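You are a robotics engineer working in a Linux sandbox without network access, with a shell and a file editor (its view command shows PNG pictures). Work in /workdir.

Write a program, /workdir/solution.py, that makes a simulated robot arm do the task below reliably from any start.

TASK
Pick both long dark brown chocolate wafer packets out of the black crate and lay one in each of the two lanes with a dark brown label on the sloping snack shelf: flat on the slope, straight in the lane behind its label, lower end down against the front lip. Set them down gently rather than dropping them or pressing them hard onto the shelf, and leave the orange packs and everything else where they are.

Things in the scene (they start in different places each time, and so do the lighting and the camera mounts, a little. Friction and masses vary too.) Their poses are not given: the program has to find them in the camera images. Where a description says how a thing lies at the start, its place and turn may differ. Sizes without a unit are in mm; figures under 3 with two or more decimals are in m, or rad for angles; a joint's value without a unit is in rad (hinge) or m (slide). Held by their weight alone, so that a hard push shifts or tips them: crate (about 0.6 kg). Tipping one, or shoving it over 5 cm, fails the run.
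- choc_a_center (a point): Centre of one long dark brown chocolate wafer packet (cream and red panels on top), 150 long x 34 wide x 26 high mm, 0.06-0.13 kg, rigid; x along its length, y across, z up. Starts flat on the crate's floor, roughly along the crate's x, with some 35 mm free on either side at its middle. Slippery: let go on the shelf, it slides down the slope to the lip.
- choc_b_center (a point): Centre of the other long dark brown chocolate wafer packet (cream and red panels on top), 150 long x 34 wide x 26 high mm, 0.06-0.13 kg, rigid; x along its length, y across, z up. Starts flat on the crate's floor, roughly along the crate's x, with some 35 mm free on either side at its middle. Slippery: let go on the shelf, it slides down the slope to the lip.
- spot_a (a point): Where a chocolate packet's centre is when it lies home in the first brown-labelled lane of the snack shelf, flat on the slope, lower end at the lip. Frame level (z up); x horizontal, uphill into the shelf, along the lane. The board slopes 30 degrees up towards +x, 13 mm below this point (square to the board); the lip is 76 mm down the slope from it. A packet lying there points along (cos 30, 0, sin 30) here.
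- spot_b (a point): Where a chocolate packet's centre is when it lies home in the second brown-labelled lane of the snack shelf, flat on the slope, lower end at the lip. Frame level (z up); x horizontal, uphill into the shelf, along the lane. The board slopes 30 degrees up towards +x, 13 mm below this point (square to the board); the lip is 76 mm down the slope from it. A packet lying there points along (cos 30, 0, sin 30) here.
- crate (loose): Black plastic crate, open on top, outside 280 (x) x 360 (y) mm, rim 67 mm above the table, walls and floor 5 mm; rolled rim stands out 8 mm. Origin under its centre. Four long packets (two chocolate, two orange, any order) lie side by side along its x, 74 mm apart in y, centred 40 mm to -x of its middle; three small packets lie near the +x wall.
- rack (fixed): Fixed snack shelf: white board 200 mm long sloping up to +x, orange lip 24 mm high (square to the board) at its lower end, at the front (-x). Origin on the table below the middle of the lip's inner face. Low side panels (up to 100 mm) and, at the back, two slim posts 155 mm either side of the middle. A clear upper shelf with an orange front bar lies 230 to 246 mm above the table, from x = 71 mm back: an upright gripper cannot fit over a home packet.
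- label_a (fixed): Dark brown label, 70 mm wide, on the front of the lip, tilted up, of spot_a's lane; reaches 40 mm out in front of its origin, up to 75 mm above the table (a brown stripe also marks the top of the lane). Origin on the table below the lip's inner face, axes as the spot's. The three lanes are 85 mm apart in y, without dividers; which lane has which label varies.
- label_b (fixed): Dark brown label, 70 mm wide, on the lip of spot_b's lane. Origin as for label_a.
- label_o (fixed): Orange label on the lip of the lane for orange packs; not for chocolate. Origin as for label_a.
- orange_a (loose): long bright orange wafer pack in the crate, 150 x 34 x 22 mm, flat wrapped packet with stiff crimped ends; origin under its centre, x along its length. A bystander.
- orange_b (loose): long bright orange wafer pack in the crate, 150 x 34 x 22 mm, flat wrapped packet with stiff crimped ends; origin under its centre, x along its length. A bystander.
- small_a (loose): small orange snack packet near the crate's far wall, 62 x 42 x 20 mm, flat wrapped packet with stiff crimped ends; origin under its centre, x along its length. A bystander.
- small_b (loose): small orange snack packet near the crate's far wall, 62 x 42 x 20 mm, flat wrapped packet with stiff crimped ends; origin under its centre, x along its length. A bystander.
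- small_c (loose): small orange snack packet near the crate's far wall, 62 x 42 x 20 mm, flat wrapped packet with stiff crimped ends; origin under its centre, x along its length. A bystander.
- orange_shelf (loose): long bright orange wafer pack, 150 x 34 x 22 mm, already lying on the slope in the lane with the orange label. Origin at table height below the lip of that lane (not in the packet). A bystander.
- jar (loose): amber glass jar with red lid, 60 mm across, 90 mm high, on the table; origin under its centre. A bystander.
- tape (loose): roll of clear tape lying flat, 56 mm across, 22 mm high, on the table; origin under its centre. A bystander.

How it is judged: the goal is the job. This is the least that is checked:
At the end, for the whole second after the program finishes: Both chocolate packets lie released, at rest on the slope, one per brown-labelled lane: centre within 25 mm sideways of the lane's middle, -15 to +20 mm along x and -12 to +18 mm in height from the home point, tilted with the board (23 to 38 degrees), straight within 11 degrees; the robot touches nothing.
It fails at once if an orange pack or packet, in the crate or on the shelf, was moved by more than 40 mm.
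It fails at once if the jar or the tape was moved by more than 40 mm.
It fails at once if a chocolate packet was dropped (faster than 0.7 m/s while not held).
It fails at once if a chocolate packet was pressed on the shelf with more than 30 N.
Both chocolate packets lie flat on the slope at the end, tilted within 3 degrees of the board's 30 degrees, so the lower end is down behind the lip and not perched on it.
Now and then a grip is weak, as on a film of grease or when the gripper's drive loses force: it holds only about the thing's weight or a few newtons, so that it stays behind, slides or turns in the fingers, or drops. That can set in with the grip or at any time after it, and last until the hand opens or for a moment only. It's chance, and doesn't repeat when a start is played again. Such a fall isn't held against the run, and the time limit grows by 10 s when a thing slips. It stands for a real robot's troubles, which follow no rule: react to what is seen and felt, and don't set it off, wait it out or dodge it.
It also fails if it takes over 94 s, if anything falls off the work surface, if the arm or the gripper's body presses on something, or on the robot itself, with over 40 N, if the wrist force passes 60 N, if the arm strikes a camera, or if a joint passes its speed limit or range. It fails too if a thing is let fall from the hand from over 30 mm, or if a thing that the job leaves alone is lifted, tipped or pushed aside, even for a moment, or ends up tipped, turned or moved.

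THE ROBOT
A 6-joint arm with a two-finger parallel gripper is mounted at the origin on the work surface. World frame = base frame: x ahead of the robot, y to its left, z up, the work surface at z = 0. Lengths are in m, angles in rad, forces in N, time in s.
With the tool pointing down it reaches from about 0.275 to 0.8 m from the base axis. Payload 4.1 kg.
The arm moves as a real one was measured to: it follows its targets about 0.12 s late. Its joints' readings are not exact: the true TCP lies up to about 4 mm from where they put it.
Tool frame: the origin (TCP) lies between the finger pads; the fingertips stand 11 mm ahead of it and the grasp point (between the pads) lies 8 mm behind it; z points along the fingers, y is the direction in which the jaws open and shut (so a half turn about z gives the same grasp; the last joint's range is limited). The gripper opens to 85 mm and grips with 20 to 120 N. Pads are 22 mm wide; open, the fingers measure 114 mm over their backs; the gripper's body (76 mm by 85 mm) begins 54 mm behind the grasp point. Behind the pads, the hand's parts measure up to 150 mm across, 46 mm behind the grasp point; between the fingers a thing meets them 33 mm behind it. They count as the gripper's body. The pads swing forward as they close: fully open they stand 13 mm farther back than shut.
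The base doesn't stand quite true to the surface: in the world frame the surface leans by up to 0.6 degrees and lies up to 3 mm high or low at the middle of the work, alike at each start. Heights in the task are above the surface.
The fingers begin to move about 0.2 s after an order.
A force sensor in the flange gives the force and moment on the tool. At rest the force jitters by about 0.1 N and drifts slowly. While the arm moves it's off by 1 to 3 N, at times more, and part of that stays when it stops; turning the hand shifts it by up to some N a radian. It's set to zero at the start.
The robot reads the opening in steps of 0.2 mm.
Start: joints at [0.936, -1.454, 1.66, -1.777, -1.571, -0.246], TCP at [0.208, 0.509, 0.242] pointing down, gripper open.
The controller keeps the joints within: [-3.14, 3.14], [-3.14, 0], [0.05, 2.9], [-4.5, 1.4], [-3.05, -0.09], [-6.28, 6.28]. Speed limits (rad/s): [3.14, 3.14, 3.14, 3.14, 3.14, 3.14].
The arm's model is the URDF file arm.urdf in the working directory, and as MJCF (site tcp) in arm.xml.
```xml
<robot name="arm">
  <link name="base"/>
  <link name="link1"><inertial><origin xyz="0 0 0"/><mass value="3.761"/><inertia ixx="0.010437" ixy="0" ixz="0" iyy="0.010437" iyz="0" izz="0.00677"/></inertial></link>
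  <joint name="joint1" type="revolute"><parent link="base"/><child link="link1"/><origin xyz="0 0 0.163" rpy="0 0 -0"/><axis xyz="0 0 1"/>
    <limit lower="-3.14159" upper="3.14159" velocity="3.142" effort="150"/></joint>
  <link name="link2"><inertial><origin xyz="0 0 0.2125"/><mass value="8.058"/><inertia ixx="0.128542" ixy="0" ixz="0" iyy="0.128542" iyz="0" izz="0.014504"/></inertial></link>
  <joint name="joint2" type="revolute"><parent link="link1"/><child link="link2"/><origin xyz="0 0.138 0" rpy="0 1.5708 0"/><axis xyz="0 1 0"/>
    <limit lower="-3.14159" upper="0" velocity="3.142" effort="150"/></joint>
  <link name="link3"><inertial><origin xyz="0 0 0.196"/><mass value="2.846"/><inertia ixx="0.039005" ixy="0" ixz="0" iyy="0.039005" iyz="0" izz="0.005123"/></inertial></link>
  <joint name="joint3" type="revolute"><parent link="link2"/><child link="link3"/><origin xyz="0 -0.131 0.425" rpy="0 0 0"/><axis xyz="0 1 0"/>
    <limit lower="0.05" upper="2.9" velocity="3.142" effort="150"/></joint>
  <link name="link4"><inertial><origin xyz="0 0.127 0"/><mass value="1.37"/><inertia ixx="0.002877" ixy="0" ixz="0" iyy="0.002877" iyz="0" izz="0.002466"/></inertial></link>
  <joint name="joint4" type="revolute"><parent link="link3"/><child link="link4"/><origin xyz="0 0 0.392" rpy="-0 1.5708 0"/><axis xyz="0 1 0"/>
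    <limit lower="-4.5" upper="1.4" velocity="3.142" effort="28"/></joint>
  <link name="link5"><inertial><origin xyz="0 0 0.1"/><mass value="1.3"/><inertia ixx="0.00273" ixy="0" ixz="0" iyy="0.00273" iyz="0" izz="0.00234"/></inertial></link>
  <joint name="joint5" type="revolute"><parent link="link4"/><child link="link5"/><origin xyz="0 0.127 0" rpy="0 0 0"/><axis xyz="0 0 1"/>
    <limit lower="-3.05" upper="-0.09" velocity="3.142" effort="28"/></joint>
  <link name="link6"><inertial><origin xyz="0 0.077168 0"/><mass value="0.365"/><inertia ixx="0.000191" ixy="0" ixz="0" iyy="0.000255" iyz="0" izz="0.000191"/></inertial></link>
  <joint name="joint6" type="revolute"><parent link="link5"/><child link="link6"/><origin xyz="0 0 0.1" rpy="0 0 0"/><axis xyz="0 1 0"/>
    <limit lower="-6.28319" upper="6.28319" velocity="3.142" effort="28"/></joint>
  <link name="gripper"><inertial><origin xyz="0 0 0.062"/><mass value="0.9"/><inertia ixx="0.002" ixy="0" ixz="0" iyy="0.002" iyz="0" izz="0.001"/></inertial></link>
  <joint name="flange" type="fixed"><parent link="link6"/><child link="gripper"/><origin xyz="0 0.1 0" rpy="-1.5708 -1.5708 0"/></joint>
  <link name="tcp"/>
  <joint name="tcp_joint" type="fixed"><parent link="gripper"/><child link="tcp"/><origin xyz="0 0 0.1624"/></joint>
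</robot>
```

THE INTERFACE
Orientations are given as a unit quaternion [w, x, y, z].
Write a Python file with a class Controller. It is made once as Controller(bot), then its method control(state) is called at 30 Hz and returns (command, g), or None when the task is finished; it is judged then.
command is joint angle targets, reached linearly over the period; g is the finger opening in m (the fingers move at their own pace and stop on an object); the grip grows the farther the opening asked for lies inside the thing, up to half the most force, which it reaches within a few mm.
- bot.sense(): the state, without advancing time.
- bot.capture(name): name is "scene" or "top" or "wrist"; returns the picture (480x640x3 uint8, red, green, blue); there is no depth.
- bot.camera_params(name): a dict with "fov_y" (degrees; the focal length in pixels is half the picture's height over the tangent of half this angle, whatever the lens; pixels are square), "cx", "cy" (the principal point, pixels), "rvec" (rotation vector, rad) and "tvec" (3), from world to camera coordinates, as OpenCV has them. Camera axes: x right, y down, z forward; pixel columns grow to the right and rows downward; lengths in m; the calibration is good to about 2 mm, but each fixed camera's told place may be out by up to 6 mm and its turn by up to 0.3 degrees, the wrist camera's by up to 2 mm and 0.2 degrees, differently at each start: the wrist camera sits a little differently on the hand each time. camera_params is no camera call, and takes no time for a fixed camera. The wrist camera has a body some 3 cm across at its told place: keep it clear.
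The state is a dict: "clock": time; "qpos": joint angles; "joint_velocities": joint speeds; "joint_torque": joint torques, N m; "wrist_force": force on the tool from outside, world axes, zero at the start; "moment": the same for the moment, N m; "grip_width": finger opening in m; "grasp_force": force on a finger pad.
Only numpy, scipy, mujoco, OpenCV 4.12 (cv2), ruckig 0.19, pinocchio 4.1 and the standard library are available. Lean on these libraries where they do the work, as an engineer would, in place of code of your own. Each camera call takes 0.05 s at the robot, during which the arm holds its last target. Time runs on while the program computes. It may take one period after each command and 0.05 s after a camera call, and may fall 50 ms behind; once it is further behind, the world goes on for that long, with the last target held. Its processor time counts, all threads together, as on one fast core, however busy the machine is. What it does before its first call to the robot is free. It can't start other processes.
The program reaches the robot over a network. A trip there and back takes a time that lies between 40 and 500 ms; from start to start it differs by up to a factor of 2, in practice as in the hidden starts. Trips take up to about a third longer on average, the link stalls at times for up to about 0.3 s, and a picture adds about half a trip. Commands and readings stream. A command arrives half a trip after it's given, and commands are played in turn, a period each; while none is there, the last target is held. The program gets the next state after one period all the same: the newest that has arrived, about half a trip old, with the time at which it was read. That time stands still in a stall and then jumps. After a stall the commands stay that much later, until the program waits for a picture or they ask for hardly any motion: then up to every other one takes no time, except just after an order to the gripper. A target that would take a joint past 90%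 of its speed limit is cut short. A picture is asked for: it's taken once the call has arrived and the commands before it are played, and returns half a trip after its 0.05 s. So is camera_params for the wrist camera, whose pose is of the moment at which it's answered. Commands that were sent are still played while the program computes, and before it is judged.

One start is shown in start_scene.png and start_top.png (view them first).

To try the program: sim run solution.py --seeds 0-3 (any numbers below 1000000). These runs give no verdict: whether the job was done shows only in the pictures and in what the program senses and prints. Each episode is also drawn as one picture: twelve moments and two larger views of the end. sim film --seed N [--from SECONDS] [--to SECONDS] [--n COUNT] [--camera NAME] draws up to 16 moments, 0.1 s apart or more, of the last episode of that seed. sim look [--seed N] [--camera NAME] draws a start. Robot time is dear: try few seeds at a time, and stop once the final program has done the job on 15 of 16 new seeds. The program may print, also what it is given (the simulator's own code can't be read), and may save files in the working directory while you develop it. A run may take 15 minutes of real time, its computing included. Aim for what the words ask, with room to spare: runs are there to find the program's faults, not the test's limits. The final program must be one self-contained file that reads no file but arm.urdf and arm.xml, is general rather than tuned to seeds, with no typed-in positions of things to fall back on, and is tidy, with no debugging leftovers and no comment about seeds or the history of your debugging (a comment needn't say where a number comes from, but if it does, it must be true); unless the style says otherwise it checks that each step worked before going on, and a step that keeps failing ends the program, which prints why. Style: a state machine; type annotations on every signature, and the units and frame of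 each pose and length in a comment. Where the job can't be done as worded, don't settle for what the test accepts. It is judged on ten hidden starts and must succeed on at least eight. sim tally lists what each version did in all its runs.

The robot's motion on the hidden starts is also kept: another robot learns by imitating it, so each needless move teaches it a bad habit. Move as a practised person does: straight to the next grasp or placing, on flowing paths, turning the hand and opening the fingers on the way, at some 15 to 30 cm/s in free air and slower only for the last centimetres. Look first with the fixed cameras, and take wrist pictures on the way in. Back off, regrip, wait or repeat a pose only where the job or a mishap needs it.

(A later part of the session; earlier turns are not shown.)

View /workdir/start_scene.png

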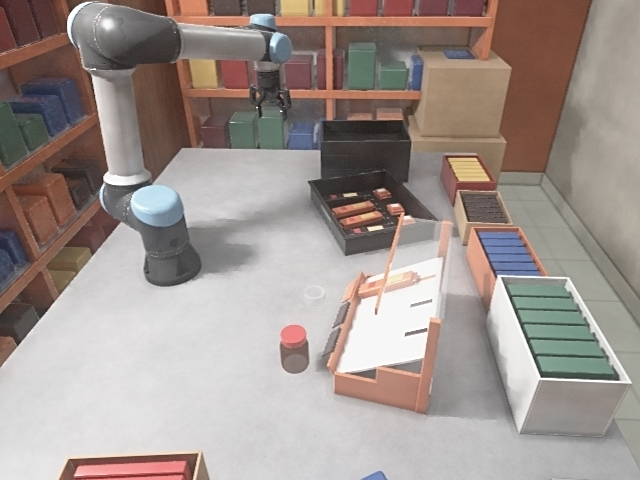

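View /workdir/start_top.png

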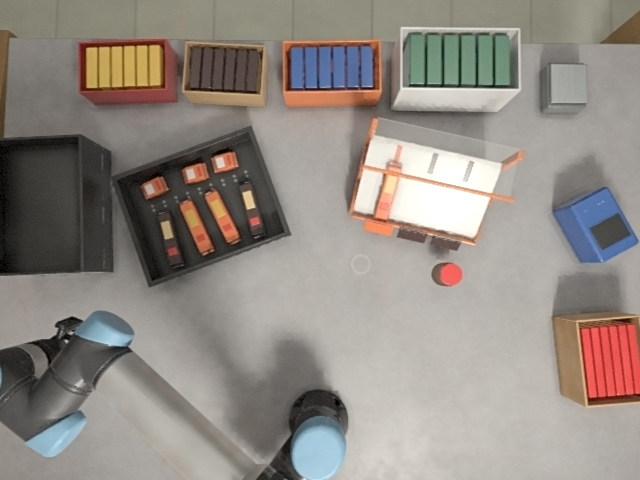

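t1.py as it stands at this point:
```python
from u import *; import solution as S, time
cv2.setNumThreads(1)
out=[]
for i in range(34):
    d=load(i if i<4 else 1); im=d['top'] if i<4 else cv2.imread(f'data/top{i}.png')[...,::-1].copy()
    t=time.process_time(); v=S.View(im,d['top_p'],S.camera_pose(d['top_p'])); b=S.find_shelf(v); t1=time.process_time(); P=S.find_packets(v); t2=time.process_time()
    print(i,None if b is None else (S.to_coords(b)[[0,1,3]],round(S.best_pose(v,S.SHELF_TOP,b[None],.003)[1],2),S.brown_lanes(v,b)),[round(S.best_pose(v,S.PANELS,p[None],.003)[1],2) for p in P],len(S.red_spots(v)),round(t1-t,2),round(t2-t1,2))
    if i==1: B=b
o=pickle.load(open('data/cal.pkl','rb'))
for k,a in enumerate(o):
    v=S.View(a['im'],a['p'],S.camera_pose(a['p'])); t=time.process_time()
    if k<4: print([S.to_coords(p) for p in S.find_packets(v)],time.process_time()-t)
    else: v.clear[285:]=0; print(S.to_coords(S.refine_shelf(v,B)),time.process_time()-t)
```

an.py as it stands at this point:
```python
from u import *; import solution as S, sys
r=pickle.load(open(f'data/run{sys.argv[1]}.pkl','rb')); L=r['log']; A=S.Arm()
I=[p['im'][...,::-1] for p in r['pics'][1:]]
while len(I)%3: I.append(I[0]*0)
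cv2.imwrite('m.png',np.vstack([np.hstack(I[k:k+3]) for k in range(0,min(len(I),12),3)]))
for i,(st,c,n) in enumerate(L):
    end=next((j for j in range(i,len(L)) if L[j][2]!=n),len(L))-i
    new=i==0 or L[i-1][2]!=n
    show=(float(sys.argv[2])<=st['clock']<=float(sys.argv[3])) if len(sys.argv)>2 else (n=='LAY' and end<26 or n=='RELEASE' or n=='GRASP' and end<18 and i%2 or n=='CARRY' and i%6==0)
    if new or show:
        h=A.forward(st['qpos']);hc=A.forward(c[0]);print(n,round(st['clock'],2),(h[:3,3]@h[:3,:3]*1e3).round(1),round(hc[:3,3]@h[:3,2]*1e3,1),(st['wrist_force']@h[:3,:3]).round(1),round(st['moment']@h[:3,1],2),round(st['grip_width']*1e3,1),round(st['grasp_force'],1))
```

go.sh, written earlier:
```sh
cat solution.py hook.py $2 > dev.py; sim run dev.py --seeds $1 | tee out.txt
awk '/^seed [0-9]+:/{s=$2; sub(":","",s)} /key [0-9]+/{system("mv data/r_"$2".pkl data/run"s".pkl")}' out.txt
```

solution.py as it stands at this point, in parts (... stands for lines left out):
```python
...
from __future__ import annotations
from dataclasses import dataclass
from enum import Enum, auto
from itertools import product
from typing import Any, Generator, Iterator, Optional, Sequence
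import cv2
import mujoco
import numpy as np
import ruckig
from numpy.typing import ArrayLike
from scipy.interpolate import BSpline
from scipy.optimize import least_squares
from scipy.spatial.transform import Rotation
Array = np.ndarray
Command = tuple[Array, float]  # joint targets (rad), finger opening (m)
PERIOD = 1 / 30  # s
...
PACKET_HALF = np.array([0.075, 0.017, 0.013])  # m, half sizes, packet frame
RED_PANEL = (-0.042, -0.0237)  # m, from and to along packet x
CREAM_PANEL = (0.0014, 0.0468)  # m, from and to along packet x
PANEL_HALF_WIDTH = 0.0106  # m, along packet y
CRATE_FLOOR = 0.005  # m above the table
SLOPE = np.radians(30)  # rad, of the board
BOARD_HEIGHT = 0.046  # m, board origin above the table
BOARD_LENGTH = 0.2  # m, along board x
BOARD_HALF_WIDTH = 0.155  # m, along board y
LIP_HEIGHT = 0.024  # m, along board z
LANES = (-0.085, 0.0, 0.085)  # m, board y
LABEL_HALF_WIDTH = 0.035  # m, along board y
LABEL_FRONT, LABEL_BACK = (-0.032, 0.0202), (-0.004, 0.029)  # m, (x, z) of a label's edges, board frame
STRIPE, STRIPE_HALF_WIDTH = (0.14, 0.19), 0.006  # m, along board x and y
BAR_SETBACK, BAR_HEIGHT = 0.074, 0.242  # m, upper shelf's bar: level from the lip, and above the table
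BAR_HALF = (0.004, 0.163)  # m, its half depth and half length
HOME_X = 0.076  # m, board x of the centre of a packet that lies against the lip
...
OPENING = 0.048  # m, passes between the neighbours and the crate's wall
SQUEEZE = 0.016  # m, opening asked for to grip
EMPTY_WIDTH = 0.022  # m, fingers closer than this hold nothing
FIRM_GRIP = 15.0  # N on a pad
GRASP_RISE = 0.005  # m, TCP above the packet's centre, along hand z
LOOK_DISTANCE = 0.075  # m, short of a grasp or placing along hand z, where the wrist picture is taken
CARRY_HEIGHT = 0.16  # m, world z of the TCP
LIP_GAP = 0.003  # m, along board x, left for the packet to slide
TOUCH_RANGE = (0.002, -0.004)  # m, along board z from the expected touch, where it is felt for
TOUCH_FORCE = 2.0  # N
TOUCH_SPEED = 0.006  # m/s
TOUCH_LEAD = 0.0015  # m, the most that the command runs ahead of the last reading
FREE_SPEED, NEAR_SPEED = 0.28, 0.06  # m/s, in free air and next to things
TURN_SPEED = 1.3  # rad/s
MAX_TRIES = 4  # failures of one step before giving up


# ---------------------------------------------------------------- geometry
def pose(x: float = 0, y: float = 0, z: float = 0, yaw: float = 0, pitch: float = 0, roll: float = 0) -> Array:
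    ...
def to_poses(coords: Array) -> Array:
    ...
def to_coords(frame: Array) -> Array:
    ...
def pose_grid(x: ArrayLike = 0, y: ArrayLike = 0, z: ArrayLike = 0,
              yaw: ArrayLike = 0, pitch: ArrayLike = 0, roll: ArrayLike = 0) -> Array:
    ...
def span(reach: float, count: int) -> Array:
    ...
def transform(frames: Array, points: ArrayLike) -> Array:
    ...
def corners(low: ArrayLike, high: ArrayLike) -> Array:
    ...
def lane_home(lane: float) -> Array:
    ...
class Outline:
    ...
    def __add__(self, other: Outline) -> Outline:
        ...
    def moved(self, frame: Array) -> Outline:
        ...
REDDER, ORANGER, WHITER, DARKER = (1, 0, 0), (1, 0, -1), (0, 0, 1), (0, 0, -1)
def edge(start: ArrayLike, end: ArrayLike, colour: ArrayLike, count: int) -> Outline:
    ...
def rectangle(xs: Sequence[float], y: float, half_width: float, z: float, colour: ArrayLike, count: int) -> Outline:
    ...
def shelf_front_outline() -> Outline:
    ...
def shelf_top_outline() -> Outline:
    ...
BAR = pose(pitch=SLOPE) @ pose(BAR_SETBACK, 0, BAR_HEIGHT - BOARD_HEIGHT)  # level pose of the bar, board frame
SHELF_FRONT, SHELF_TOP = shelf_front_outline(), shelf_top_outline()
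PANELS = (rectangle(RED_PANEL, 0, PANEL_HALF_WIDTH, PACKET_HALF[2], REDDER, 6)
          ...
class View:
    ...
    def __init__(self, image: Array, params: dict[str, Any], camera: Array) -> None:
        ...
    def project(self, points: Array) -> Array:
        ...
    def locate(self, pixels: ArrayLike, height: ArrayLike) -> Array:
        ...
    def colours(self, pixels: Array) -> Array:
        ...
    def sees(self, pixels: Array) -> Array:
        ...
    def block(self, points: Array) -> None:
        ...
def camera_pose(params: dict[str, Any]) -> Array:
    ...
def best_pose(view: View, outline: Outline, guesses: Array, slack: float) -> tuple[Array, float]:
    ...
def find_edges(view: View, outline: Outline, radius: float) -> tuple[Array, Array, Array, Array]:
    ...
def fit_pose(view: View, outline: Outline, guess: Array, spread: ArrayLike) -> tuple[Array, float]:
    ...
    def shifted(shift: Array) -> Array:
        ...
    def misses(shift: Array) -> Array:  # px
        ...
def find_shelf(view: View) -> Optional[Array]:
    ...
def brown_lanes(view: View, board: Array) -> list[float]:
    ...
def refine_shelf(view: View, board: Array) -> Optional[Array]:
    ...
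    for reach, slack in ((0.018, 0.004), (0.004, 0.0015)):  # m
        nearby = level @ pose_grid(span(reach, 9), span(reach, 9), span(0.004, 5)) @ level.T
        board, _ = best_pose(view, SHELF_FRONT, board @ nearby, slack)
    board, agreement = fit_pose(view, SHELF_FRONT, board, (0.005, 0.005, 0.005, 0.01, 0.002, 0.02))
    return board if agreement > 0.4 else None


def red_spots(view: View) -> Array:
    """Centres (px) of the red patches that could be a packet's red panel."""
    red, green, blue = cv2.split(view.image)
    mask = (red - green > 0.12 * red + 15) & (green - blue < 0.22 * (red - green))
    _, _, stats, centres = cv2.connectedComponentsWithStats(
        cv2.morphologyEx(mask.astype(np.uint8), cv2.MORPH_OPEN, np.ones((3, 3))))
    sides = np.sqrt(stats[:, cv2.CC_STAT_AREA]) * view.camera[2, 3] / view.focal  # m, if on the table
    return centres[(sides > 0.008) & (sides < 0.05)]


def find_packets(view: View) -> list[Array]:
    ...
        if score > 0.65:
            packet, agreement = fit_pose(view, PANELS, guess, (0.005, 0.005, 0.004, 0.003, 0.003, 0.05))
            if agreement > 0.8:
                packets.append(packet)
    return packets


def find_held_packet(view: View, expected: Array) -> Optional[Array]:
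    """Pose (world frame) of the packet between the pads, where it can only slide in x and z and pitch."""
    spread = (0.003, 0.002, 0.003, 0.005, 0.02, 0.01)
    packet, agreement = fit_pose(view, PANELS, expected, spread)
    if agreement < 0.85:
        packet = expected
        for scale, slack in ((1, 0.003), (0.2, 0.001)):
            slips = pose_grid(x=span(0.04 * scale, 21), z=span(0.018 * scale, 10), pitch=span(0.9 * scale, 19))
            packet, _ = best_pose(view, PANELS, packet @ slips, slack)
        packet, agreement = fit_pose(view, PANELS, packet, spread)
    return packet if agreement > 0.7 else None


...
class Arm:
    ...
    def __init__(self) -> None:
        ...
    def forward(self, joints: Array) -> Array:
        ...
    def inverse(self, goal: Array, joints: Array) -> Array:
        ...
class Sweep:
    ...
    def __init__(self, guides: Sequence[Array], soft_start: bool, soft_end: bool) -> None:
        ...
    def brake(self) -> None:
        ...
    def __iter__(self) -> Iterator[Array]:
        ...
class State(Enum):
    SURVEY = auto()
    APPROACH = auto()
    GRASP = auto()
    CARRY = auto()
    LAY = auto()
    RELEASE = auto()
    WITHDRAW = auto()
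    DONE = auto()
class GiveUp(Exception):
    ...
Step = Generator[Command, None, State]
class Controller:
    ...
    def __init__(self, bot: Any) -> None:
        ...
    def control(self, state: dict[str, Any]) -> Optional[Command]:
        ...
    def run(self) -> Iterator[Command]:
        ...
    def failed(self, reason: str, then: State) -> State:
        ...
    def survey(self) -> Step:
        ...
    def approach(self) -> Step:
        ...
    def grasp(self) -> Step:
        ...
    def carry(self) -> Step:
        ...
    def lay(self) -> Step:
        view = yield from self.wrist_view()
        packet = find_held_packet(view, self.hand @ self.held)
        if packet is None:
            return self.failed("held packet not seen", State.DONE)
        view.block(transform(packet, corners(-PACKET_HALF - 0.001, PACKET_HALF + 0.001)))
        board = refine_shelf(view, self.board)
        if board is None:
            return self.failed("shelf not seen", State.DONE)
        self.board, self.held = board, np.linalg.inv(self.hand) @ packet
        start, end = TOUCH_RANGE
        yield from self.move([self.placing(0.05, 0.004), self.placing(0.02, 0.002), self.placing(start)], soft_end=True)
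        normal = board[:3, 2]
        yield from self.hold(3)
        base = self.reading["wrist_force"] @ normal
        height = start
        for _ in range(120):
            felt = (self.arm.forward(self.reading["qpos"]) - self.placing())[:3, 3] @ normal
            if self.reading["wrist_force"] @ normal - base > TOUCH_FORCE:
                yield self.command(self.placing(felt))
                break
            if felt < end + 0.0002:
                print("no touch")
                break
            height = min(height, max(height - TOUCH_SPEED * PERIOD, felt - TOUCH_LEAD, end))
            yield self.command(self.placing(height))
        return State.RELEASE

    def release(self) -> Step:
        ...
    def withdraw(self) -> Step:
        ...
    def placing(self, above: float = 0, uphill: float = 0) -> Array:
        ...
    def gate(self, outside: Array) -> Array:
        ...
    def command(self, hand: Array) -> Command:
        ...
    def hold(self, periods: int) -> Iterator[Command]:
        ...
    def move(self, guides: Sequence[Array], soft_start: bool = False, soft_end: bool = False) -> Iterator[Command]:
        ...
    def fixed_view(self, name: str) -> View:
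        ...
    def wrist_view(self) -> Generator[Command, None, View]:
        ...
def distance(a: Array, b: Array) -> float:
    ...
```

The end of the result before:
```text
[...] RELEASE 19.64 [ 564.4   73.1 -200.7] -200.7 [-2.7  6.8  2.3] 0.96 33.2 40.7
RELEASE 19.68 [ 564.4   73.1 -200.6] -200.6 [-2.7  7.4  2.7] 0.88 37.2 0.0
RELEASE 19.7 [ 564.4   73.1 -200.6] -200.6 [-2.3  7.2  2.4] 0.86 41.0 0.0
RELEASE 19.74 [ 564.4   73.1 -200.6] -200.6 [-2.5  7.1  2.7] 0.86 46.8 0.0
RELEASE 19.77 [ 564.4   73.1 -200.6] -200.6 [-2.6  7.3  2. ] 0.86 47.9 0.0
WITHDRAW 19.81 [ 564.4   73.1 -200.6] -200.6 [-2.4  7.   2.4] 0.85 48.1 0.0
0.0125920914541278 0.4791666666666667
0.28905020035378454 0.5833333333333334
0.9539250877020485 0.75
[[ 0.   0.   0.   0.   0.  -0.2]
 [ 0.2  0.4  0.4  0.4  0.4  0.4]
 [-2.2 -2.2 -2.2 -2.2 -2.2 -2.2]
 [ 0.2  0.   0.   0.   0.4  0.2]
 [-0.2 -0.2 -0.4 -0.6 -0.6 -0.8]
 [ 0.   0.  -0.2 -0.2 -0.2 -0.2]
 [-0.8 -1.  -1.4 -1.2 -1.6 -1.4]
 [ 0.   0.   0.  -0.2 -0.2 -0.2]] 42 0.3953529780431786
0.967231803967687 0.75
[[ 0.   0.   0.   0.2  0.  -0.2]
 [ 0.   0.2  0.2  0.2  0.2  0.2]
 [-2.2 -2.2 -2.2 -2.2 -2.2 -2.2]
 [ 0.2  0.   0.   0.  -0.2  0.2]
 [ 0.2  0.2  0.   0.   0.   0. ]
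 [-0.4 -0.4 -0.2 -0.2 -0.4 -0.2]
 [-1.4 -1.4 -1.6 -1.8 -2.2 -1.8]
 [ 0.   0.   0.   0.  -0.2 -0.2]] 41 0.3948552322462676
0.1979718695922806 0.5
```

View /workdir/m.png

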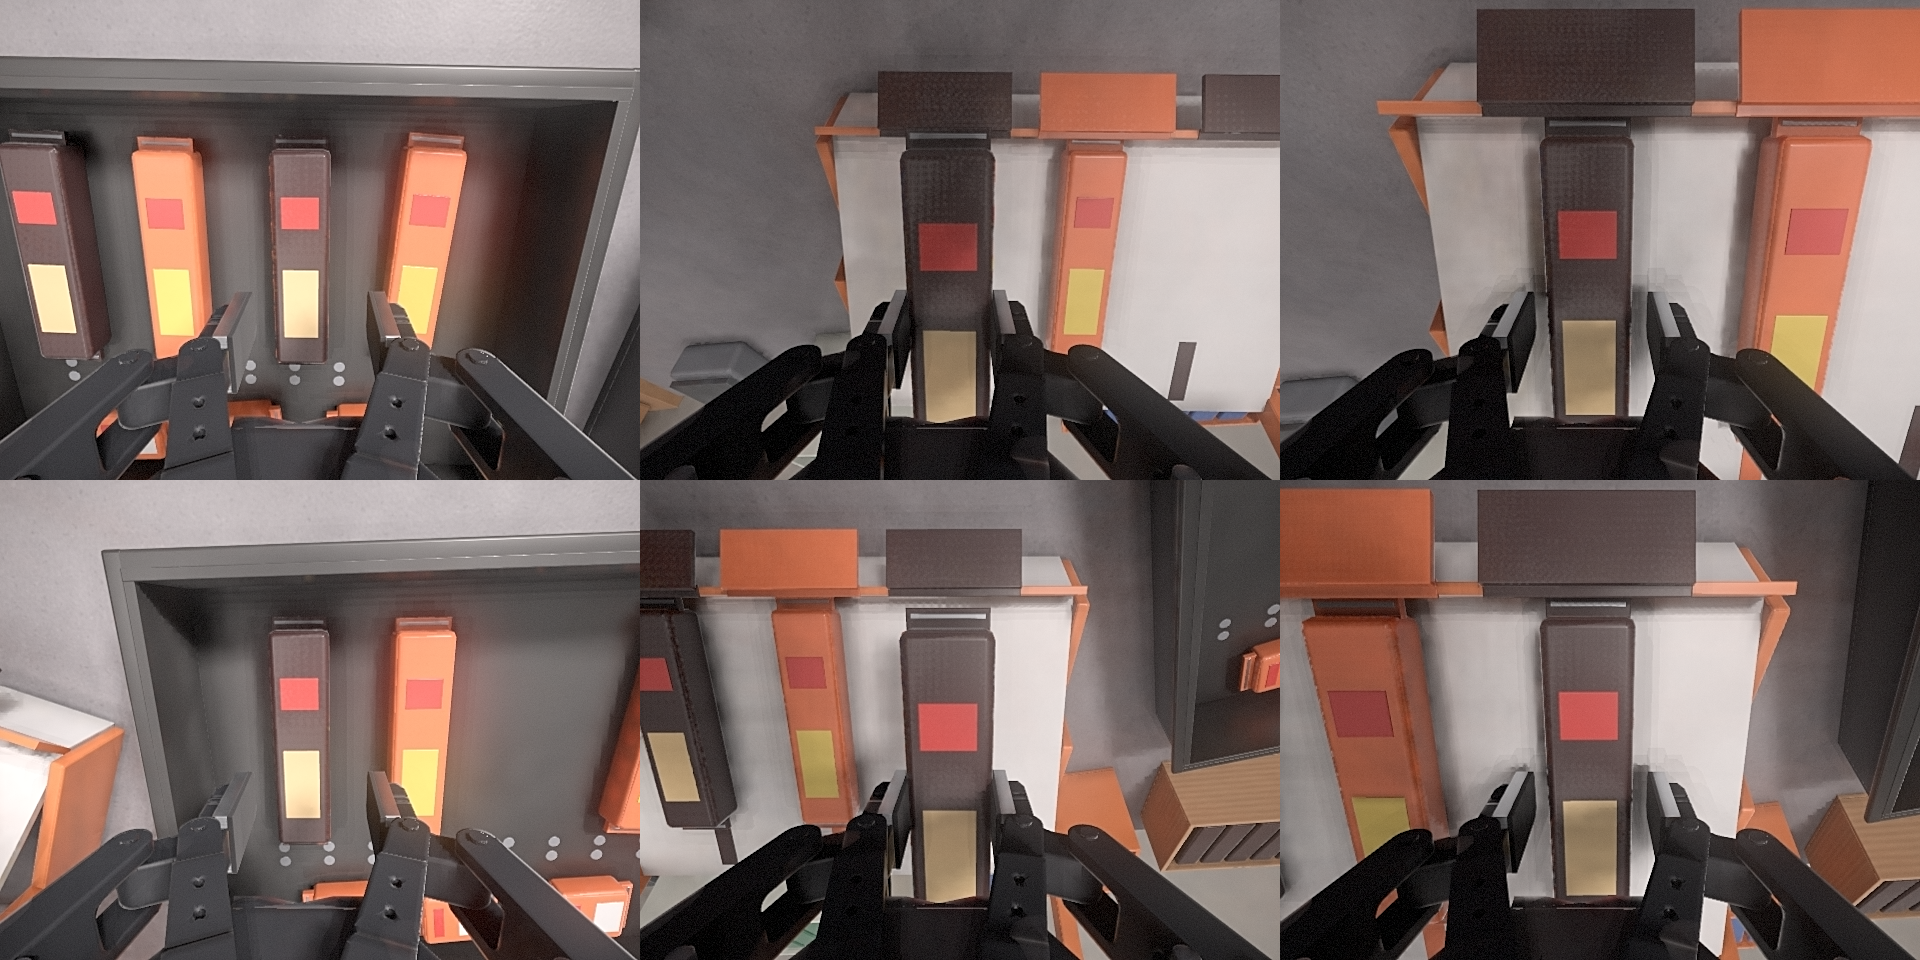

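```bash
cd /workdir; python - <<'E'
s=open('solution.py').read()
def rep(a,b):
    global s
    assert a in s,a
    s=s.replace(a,b)
def between(a,b,new):
    global s
    i=s.index(a);j=s.index(b,i);s=s[:i]+new+s[j:]
rep("(0.002, -0.004)","(0.0025, -0.003)");rep("TOUCH_LEAD = 0.0015","TOUCH_LEAD = 0.0006")
between("def red_spots","def find_held",'''def red_spots(view: View) -> list[Array]:
    """Centres (px) of the red patches that could be a packet's red panel, strong or paled by glare."""
    red, green, blue = cv2.split(view.image)
    spots: list[Array] = []
    for saturation in (0.28, 0.1):
        mask = (red - green > saturation * red + 12) & (green - blue < 0.22 * (red - green))
        _, _, stats, centres = cv2.connectedComponentsWithStats(
            cv2.morphologyEx(mask.astype(np.uint8), cv2.MORPH_OPEN, np.ones((3, 3))))
        sides = np.sqrt(stats[:, cv2.CC_STAT_AREA]) * view.camera[2, 3] / view.focal  # m, if on the table
        spots += [centre for centre in centres[(sides > 0.006) & (sides < 0.05)]
                  if all(np.linalg.norm(centre - spot) > 1.5 for spot in spots)]
    return spots


def find_packets(view: View) -> list[Array]:
    """Poses (world frame) of the chocolate packets that lie level and face up."""
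    to_centre = pose(-np.mean(RED_PANEL), 0, -PACKET_HALF[2])
    around_red = pose_grid(yaw=span(np.pi, 121)) @ to_centre
    packets: list[Array] = []
    for pixel in red_spots(view):
        spot = view.locate(pixel, CRATE_FLOOR + 2 * PACKET_HALF[2])
        guess, score = best_pose(view, PANELS, pose(*spot) @ around_red, 0.003)
        if score > 0.65 and all(distance(guess, packet) > 0.02 for packet in packets):
            packet, agreement = fit_pose(view, PANELS, guess, (0.005, 0.005, 0.004, 0.003, 0.003, 0.05))
            if agreement > 0.4:
                packets.append(packet)
    return packets


''')
rep("""                yield self.command(self.placing(felt))
""","""                yield self.command(self.placing(felt))
                print("touch", felt, to_coords(self.held).round(4), to_coords(self.board).round(4))
""")
rep("""            return self.failed("held packet""","""            self.fixed_view("top"), self.fixed_view("scene")
            return self.failed("held packet""")
open('solution.py','w').write(s)
E
OMP_NUM_THREADS=1 python t1.py | cut -c1-130 | awk -F'\\) \\[' '{printf "%s | ", $2}'; echo; sh go.sh 2-7
```

```text
0.98, 0.98] 11 0.03 0.03 | 0.99, 0.99] 10 0.03 0.03 | 0.91, 0.93] 8 0.03 0.03 | 0.97, 0.97] 7 0.02 0.02 | 0.98, 0.99] 7 0.03 0.03 | 0.98, 0.98] 17 0.03 0.03 | 0.98, 0.99] 10 0.03 0.03 | 0.99, 0.99] 7 0.02 0.03 | 0.98, 0.98] 7 0.03 0.03 | 0.98, 0.98] 12 0.03 0.03 | 0.95, 0.97] 10 0.03 0.03 | 0.99, 0.99] 10 0.02 0.03 | 0.95, 0.93] 8 0.03 0.02 | 0.93, 0.73] 9 0.02 0.03 | 0.97, 0.96] 8 0.02 0.03 | 0.96, 0.96] 8 0.02 0.03 | 0.98, 0.98] 15 0.02 0.03 | 0.98, 0.98] 12 0.03 0.03 | 0.98, 0.99] 8 0.03 0.03 | 0.95, 0.96] 13 0.02 0.03 | 0.98, 0.98] 6 0.03 0.03 | 0.97, 0.97] 11 0.02 0.03 | 0.99, 0.99] 7 0.03 0.03 | 0.98, 0.98] 9 0.03 0.03 | 0.98, 0.95] 7 0.02 0.03 | 0.96, 0.94] 10 0.02 0.02 | 0.98, 0.98] 8 0.03 0.02 | 0.99, 0.99] 8 0.02 0.03 | 0.99, 0.97] 6 0.02 0.03 | 0.96, 0.97] 9 0.03 0.03 | 0.95, 0.91] 10 0.03 0.03 | 0.99, 0.99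] 8 0.02 0.03 | 0.95, 0.85] 8 0.02 0.02 | 0.97, 0.97] 8 0.03 0.03 |  |  |  |  |  |  |  |  |  | 
seed 2: ran (23.54 s, 0.07 s of it while the program computed)
  peaks (forces smoothed over 0.04 s; joint_speed as a share of its limit): {'wrist_N': 7.93, 'joint_speed': 0.56}
  printed:
    key 198522
    touch 0.001608474098792893 [ 0.0005  0.0009 -0.0051 -0.0024 -0.0099 -0.    ] [ 0.5619 -0.2339  0.0504 -0.1904 -0.5234  0.024 ]
    [-0.0007 -0.0004  0.0005 -0.0003 -0.0099 -0.    ] 0.85
    touch 0.0010643546841910168 [ 0.0004  0.0009 -0.005  -0.0022 -0.0071 -0.    ] [ 0.561  -0.2342  0.0496 -0.1898 -0.5239  0.0217]
    [-0.0011 -0.0004  0.0004 -0.0007 -0.0064  0.    ] 1.0
    Both packets lie home.
seed 3: ran (19.11 s, 0.14 s of it while the program computed)
  peaks (forces smoothed over 0.04 s; joint_speed as a share of its limit): {'wrist_N': 7.04, 'joint_speed': 0.55}
  printed:
    key 32674
    touch 0.0020083917441279056 [-0.0001  0.0006 -0.0047  0.0007 -0.001   0.0001] [ 0.3911 -0.2497  0.0485 -0.1439 -0.5236  0.0057]
    [-0.0015  0.      0.0017 -0.0011 -0.004   0.0002] 1.0
    17.2 s: held packet not seen; next DONE.
    Both packets lie home.
seed 4: ran (24.33 s, 0.12 s of it while the program computed)
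  peaks (forces smoothed over 0.04 s; joint_speed as a share of its limit): {'wrist_N': 8.31, 'joint_speed': 0.48}
  printed:
    key 47890
    touch 0.00029994083709103105 [ 0.0003  0.0005 -0.0057  0.001  -0.011   0.0001] [ 0.3996 -0.2223  0.0477 -0.1621 -0.529   0.0186]
    [-0.0013 -0.0002 -0.0004 -0.0009 -0.0124  0.0001] 1.0
    touch 0.00014773238565501256 [ 0.0006  0.0004 -0.0057  0.0012 -0.0155  0.    ] [ 0.3991 -0.2217  0.0467 -0.1608 -0.5291  0.0157]
    [-0.0008 -0.0002 -0.0008 -0.0007 -0.0164  0.0001] 1.0
    Both packets lie home.
seed 5: ran (22.07 s, 0.08 s of it while the program computed)
  peaks (forces smoothed over 0.04 s; joint_speed as a share of its limit): {'wrist_N': 9.26, 'joint_speed': 0.53}
  printed:
    key 36845
    touch -8.195212914262635e-05 [ 0.0002  0.001  -0.0055 -0.0031 -0.0032  0.0001] [ 0.5226 -0.1356  0.0484 -0.2725 -0.5248  0.0203]
    [-0.0012  0.      0.     -0.0009 -0.0079  0.    ] 1.0
    touch 0.0006565853906685187 [ 0.0007  0.001  -0.0054 -0.0024 -0.0145 -0.    ] [ 0.5219 -0.136   0.047  -0.2709 -0.5249  0.0204]
    [-0.0007 -0.0004 -0.0005 -0.0013 -0.009   0.0001] 1.0
    Both packets lie home.
seed 6: ran (24.51 s, 0.07 s of it while the program computed)
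  peaks (forces smoothed over 0.04 s; joint_speed as a share of its limit): {'wrist_N': 9.85, 'joint_speed': 0.5}
  printed:
    key 187156
    touch 0.0017840476293276126 [ 0.      0.0011 -0.0048 -0.0001 -0.0105 -0.    ] [ 0.4924 -0.2183  0.0509 -0.2838 -0.5234  0.0204]
    [-0.0014 -0.0002  0.0006 -0.     -0.0051  0.    ] 1.0
    touch 0.0011699623436797898 [-0.0002  0.0011 -0.0051  0.0007  0.002  -0.0001] [ 0.4913 -0.2192  0.0503 -0.2826 -0.5241  0.0181]
    [-0.0017 -0.0002  0.001  -0.0008 -0.0007 -0.    ] 1.0
    Both packets lie home.
seed 7: ran (23.3 s, 0.07 s of it while the program computed)
  peaks (forces smoothed over 0.04 s; joint_speed as a share of its limit): {'wrist_N': 6.76, 'joint_speed': 0.53}
  printed:
    key 6597
    touch 0.0016787468210847662 [-0.     -0.     -0.0048 -0.0004 -0.0125  0.0002] [ 0.5404 -0.2482  0.0482 -0.3616 -0.5235  0.0031]
    [-0.0008 -0.0001  0.0001 -0.0027 -0.0102  0.0001] 0.85
    touch 0.0013727960186322278 [ 0.0002 -0.     -0.0044  0.0006 -0.0126  0.0001] [ 0.5386 -0.2475  0.0485 -0.3601 -0.5238  0.0129]
    [-0.0009 -0.0004  0.0006 -0.0032 -0.0116  0.    ] 1.0
    Both packets lie home.
seed 2 drawn, picture: /workdir/pics/film_12_2.png
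seed 3 drawn, picture: /workdir/pics/film_12_3.png
seed 4 drawn, picture: /workdir/pics/film_12_4.png
seed 5 drawn, picture: /workdir/pics/film_12_5.png
seed 6 drawn, picture: /workdir/pics/film_12_6.png
seed 7 drawn, picture: /workdir/pics/film_12_7.png
6 run
```

```bash
cd /workdir; python an.py 3 14.2 17.3
```

View /workdir/m.png

```text
APPROACH 0.07 [-550.    -0.   242.3] 242.3 [0.1 0.  0. ] -0.0 85.5 0.0
GRASP 2.59 [583.7 284.9 103.8] 98.9 [-1.4 -1.2 -2.5] -0.03 48.1 0.0
CARRY 4.22 [582.3 287.8  25.4] 25.0 [-1.2  0.4  0.8] -0.12 32.6 62.6
LAY 7.52 [ 464.6 -272.6  -76.2] -76.4 [-2.4 -1.4 -2.2] 0.97 32.6 62.7
RELEASE 9.33 [ 469.9 -277.3 -148.1] -148.1 [-3.1 -0.8  1.8] 0.94 32.6 62.9
APPROACH 9.82 [ 469.9 -277.4 -148.1] -148.1 [-2.4 -0.7  0.4] 0.86 47.9 0.0
GRASP 12.95 [605.3  59.8 103. ] 97.6 [-1.   0.1 -1.2] -0.03 48.1 0.0
GRASP 14.22 [601.4  89.2  26.1] 24.9 [-2.2 -1.  -0.1] 0.04 48.1 0.0
GRASP 14.27 [601.4  89.2  25.5] 24.9 [-2.9 -0.2 -0.4] 0.03 48.1 0.0
GRASP 14.29 [601.4  89.2  25.2] 24.9 [-2.1 -0.5 -0.6] 0.03 48.1 0.0
GRASP 14.32 [601.4  89.2  25. ] 24.8 [-2.5 -0.5 -0.4] 0.03 48.1 0.0
GRASP 14.36 [601.4  89.2  24.9] 24.8 [-2.6 -0.6 -0.1] 0.03 48.1 0.0
GRASP 14.39 [601.5  89.2  24.8] 24.7 [-2.7 -0.7 -0.2] 0.03 48.1 0.0
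GRASP 14.43 [601.5  89.2  24.7] 24.7 [-2.  -0.4 -0. ] 0.03 48.1 0.0
GRASP 14.46 [601.5  89.2  24.7] 24.7 [-2.4 -0.7 -0.3] 0.02 48.1 0.0
GRASP 14.49 [601.5  89.2  24.7] 24.7 [-2.1 -0.5 -0.1] 0.02 45.6 0.0
GRASP 14.53 [601.5  89.2  24.7] 24.7 [-2.  -0.5 -0.7] 0.0 41.0 0.0
GRASP 14.56 [601.5  89.2  24.7] 24.7 [-2.2 -0.6 -0.8] 0.03 35.9 0.0
CARRY 14.59 [601.7  89.2  24.5] 24.3 [-1.1 -0.7  3.5] -0.2 32.6 62.2
CARRY 14.62 [601.7  89.2  24.5] 24.3 [-2.  -0.4  1.8] -0.06 32.6 62.6
CARRY 14.66 [601.7  89.2  24.5] 24.4 [-2.7 -0.4  3.2] 0.06 32.6 62.8
CARRY 14.7 [601.7  89.2  24.5] 24.8 [-2.7 -0.4  3.3] 0.04 32.6 62.8
CARRY 14.72 [601.7  89.2  24.5] 25.3 [-2.7 -0.4  3.1] 0.05 32.6 62.8
CARRY 14.76 [601.7  89.2  24.5] 26.2 [-2.7 -0.6  3. ] 0.05 32.6 62.8
CARRY 14.79 [601.7  89.2  24.5] 27.3 [-2.7 -0.   2.9] 0.04 32.6 62.8
CARRY 14.82 [601.7  89.2  24.5] 28.6 [-2.3 -0.1  2.9] -0.02 32.6 62.8
CARRY 14.86 [601.7  89.2  24.5] 30.4 [-1.8 -0.8  1.7] -0.1 32.6 62.7
CARRY 14.89 [601.7  89.2  24.7] 32.7 [-2.5 -0.1  0.3] -0.04 32.6 62.4
CARRY 14.93 [601.5  89.2  25. ] 35.7 [-2.9 -0.6 -1.7] 0.03 32.6 62.2
CARRY 14.96 [601.4  89.2  25.4] 39.2 [-2.6 -0.1 -1.9] 0.04 32.6 62.2
CARRY 14.99 [601.3  89.2  26. ] 43.3 [-2.6 -0.6 -2. ] 0.03 32.6 62.2
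CARRY 15.03 [601.3  89.2  26.8] 48.0 [-3.  -0.9 -2.4] 0.04 32.6 62.2
CARRY 15.06 [601.3  89.2  27.8] 53.5 [-2.9 -1.1 -1.9] 0.02 32.6 62.2
CARRY 15.09 [601.3  89.2  29.1] 60.0 [-2.5 -0.9 -2.2] 0.03 32.6 62.2
CARRY 15.13 [601.3  89.2  31.2] 67.6 [-2.4  0.1 -1.9] 0.03 32.6 62.2
CARRY 15.16 [601.2  89.2  32.8] 76.4 [-1.9 -0.4 -1.1] 0.02 32.6 62.2
CARRY 15.19 [601.2  89.2  35.4] 85.7 [-1.8 -0.3 -2. ] 0.02 32.6 62.1
CARRY 15.22 [601.2  89.2  38.5] 94.9 [-3.3 -0.6 -2.4] 0.02 32.6 62.1
CARRY 15.26 [601.2  89.2  42.2] 103.7 [-3.3 -0.3 -2.8] 0.03 33.4 27.4
CARRY 15.29 [601.1  89.1  46.6] 112.0 [-3.5 -1.3 -2.2] 0.01 33.6 11.8
CARRY 15.32 [601.   89.1  51.6] 119.4 [-2.6 -0.4 -2.5] 0.01 33.9 9.5
CARRY 15.36 [600.9  89.1  57.5] 125.7 [-1.9  0.1 -1.9] 0.0 33.9 7.6
CARRY 15.39 [600.6  89.   64. ] 130.7 [-0.7  1.1 -2. ] -0.0 33.2 0.0
CARRY 15.43 [600.3  88.9  70.8] 134.2 [-1.6  0.8 -0.8] -0.03 28.0 0.0
CARRY 15.46 [599.6  88.6  77.4] 136.3 [-2.1 -0.2 -1. ] -0.06 22.6 0.0
CARRY 15.49 [598.7  88.3  83.4] 137.0 [-0.8  0.1  0.2] -0.07 17.3 0.0
CARRY 15.53 [597.2  87.8  88.3] 136.4 [-0.3  0.3 -0.4] -0.07 16.1 0.0
CARRY 15.56 [595.2  87.1  91.7] 134.2 [-0.4 -0.  -0.1] -0.09 16.1 0.0
CARRY 15.59 [592.8  86.2  93.2] 130.6 [-1.4  0.3 -0.8] -0.09 16.1 0.0
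CARRY 15.62 [589.7  85.   93. ] 126.0 [0.2 0.4 0.9] -0.03 16.1 0.0
CARRY 15.66 [586.1  83.7  91. ] 120.4 [0.7 0.3 1.4] 0.01 16.1 0.0
CARRY 15.69 [582.1  82.1  87.6] 114.1 [-0.3 -0.5  0. ] 0.07 16.1 0.0
CARRY 15.72 [577.8  80.4  83.1] 107.3 [-0.9 -0.9  0.5] 0.12 16.1 0.0
CARRY 15.77 [572.2  78.   76.1] 97.9 [-2.2 -0.5 -0.9] 0.18 16.1 0.0
CARRY 15.8 [567.4  75.9  69.9] 90.4 [-1.4 -0.2 -1.1] 0.21 16.1 0.0
CARRY 15.82 [565.   74.8  66.6] 87.6 [-3.7 -0.2 -1. ] 0.24 16.1 0.0
CARRY 15.86 [558.8  71.8  58. ] 77.7 [-3.3 -0.8 -0.9] 0.27 16.1 0.0
CARRY 15.89 [553.8  69.2  51. ] 70.1 [-1.8 -0.9 -0.9] 0.33 16.1 0.0
CARRY 15.93 [548.8  66.4  44. ] 62.6 [-2.1 -1.8 -0.8] 0.35 16.1 0.0
CARRY 15.97 [542.5  62.6  35.2] 53.0 [-1.6 -2.3 -1.2] 0.39 16.1 0.0
CARRY 15.99 [538.8  60.1  30. ] 48.0 [-1.3 -1.6 -1.9] 0.41 16.1 0.0
CARRY 16.03 [532.6  55.7  21.5] 38.7 [-4.1 -2.2 -1. ] 0.47 16.1 0.0
CARRY 16.06 [529.   52.9  16.5] 33.9 [-5.  -0.7 -0.9] 0.47 16.1 0.0
CARRY 16.09 [524.2  49.   10.1] 27.0 [-4.9 -0.6 -0.8] 0.51 16.1 0.0
CARRY 16.13 [518.3  43.7   2.3] 18.3 [-2.9 -0.6 -0.7] 0.55 16.1 0.0
CARRY 16.16 [514.9  40.4  -2.3] 13.8 [-2.6  0.4 -0.7] 0.57 16.1 0.0
CARRY 16.19 [510.4  35.7  -8.1] 7.5 [-2.2 -1.9 -0.6] 0.58 16.1 0.0
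CARRY 16.23 [506.1  30.8 -13.7] 1.3 [-0.2 -1.4  0.8] 0.61 16.1 0.0
CARRY 16.26 [502.   25.7 -19.1] -4.8 [-1.2 -0.3  1.5] 0.65 16.1 0.0
CARRY 16.3 [497.1  18.9 -25.6] -12.4 [-1.8 -1.   2. ] 0.67 16.1 0.0
CARRY 16.32 [494.3  14.7 -29.3] -16.5 [-2.4 -1.2 -0. ] 0.69 16.1 0.0
CARRY 16.36 [490.7   8.8 -34. ] -22.1 [-2.7 -1.9  0.5] 0.72 16.1 0.0
CARRY 16.39 [487.4   2.7 -38.5] -27.5 [-3.4 -1.6  1.7] 0.73 16.1 0.0
CARRY 16.43 [484.3  -3.6 -42.7] -32.9 [-4.8 -1.4  1. ] 0.75 16.1 0.0
CARRY 16.46 [481.4 -10.1 -46.7] -38.1 [-3.  -1.1  0.6] 0.76 16.1 0.0
CARRY 16.49 [478.8 -16.9 -50.5] -43.1 [-3.1 -0.9 -0.2] 0.79 16.1 0.0
CARRY 16.53 [476.  -25.7 -54.9] -49.1 [-2.7 -0.9  0.2] 0.81 16.1 0.0
CARRY 16.56 [474.5 -31.2 -57.4] -52.5 [-1.9 -0.8  0.3] 0.82 16.1 0.0
CARRY 16.59 [472.7 -38.7 -60.4] -56.7 [-2.5  0.1  1.2] 0.82 16.1 0.0
CARRY 16.63 [471.  -48.3 -63.9] -61.5 [-3.4 -0.7  1.9] 0.88 16.1 0.0
CARRY 16.66 [470.1 -54.2 -65.7] -64.0 [-2.4 -0.7  1.1] 0.87 16.1 0.0
CARRY 16.69 [469.4 -62.1 -67.9] -66.9 [-2.4 -2.5  1.4] 0.84 16.1 0.0
CARRY 16.73 [468.8 -69.7 -69.8] -69.2 [-2.1 -2.   0.8] 0.87 16.1 0.0
CARRY 16.76 [468.6 -77.  -71.3] -71.1 [-1.3 -1.7 -0.3] 0.87 16.1 0.0
CARRY 16.79 [468.5 -83.7 -72.5] -72.5 [-2.4 -0.4 -0.2] 0.87 16.1 0.0
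LAY 16.82 [468.6 -89.6 -73.4] -73.5 [-2.6 -1.5 -1.4] 0.86 16.1 0.0
LAY 16.87 [468.8 -95.7 -74.2] -74.3 [-2.8 -0.7 -0.7] 0.85 16.1 0.0
LAY 16.89 [469.  -98.6 -74.5] -74.6 [-3.5 -0.8 -0.2] 0.85 16.1 0.0
```

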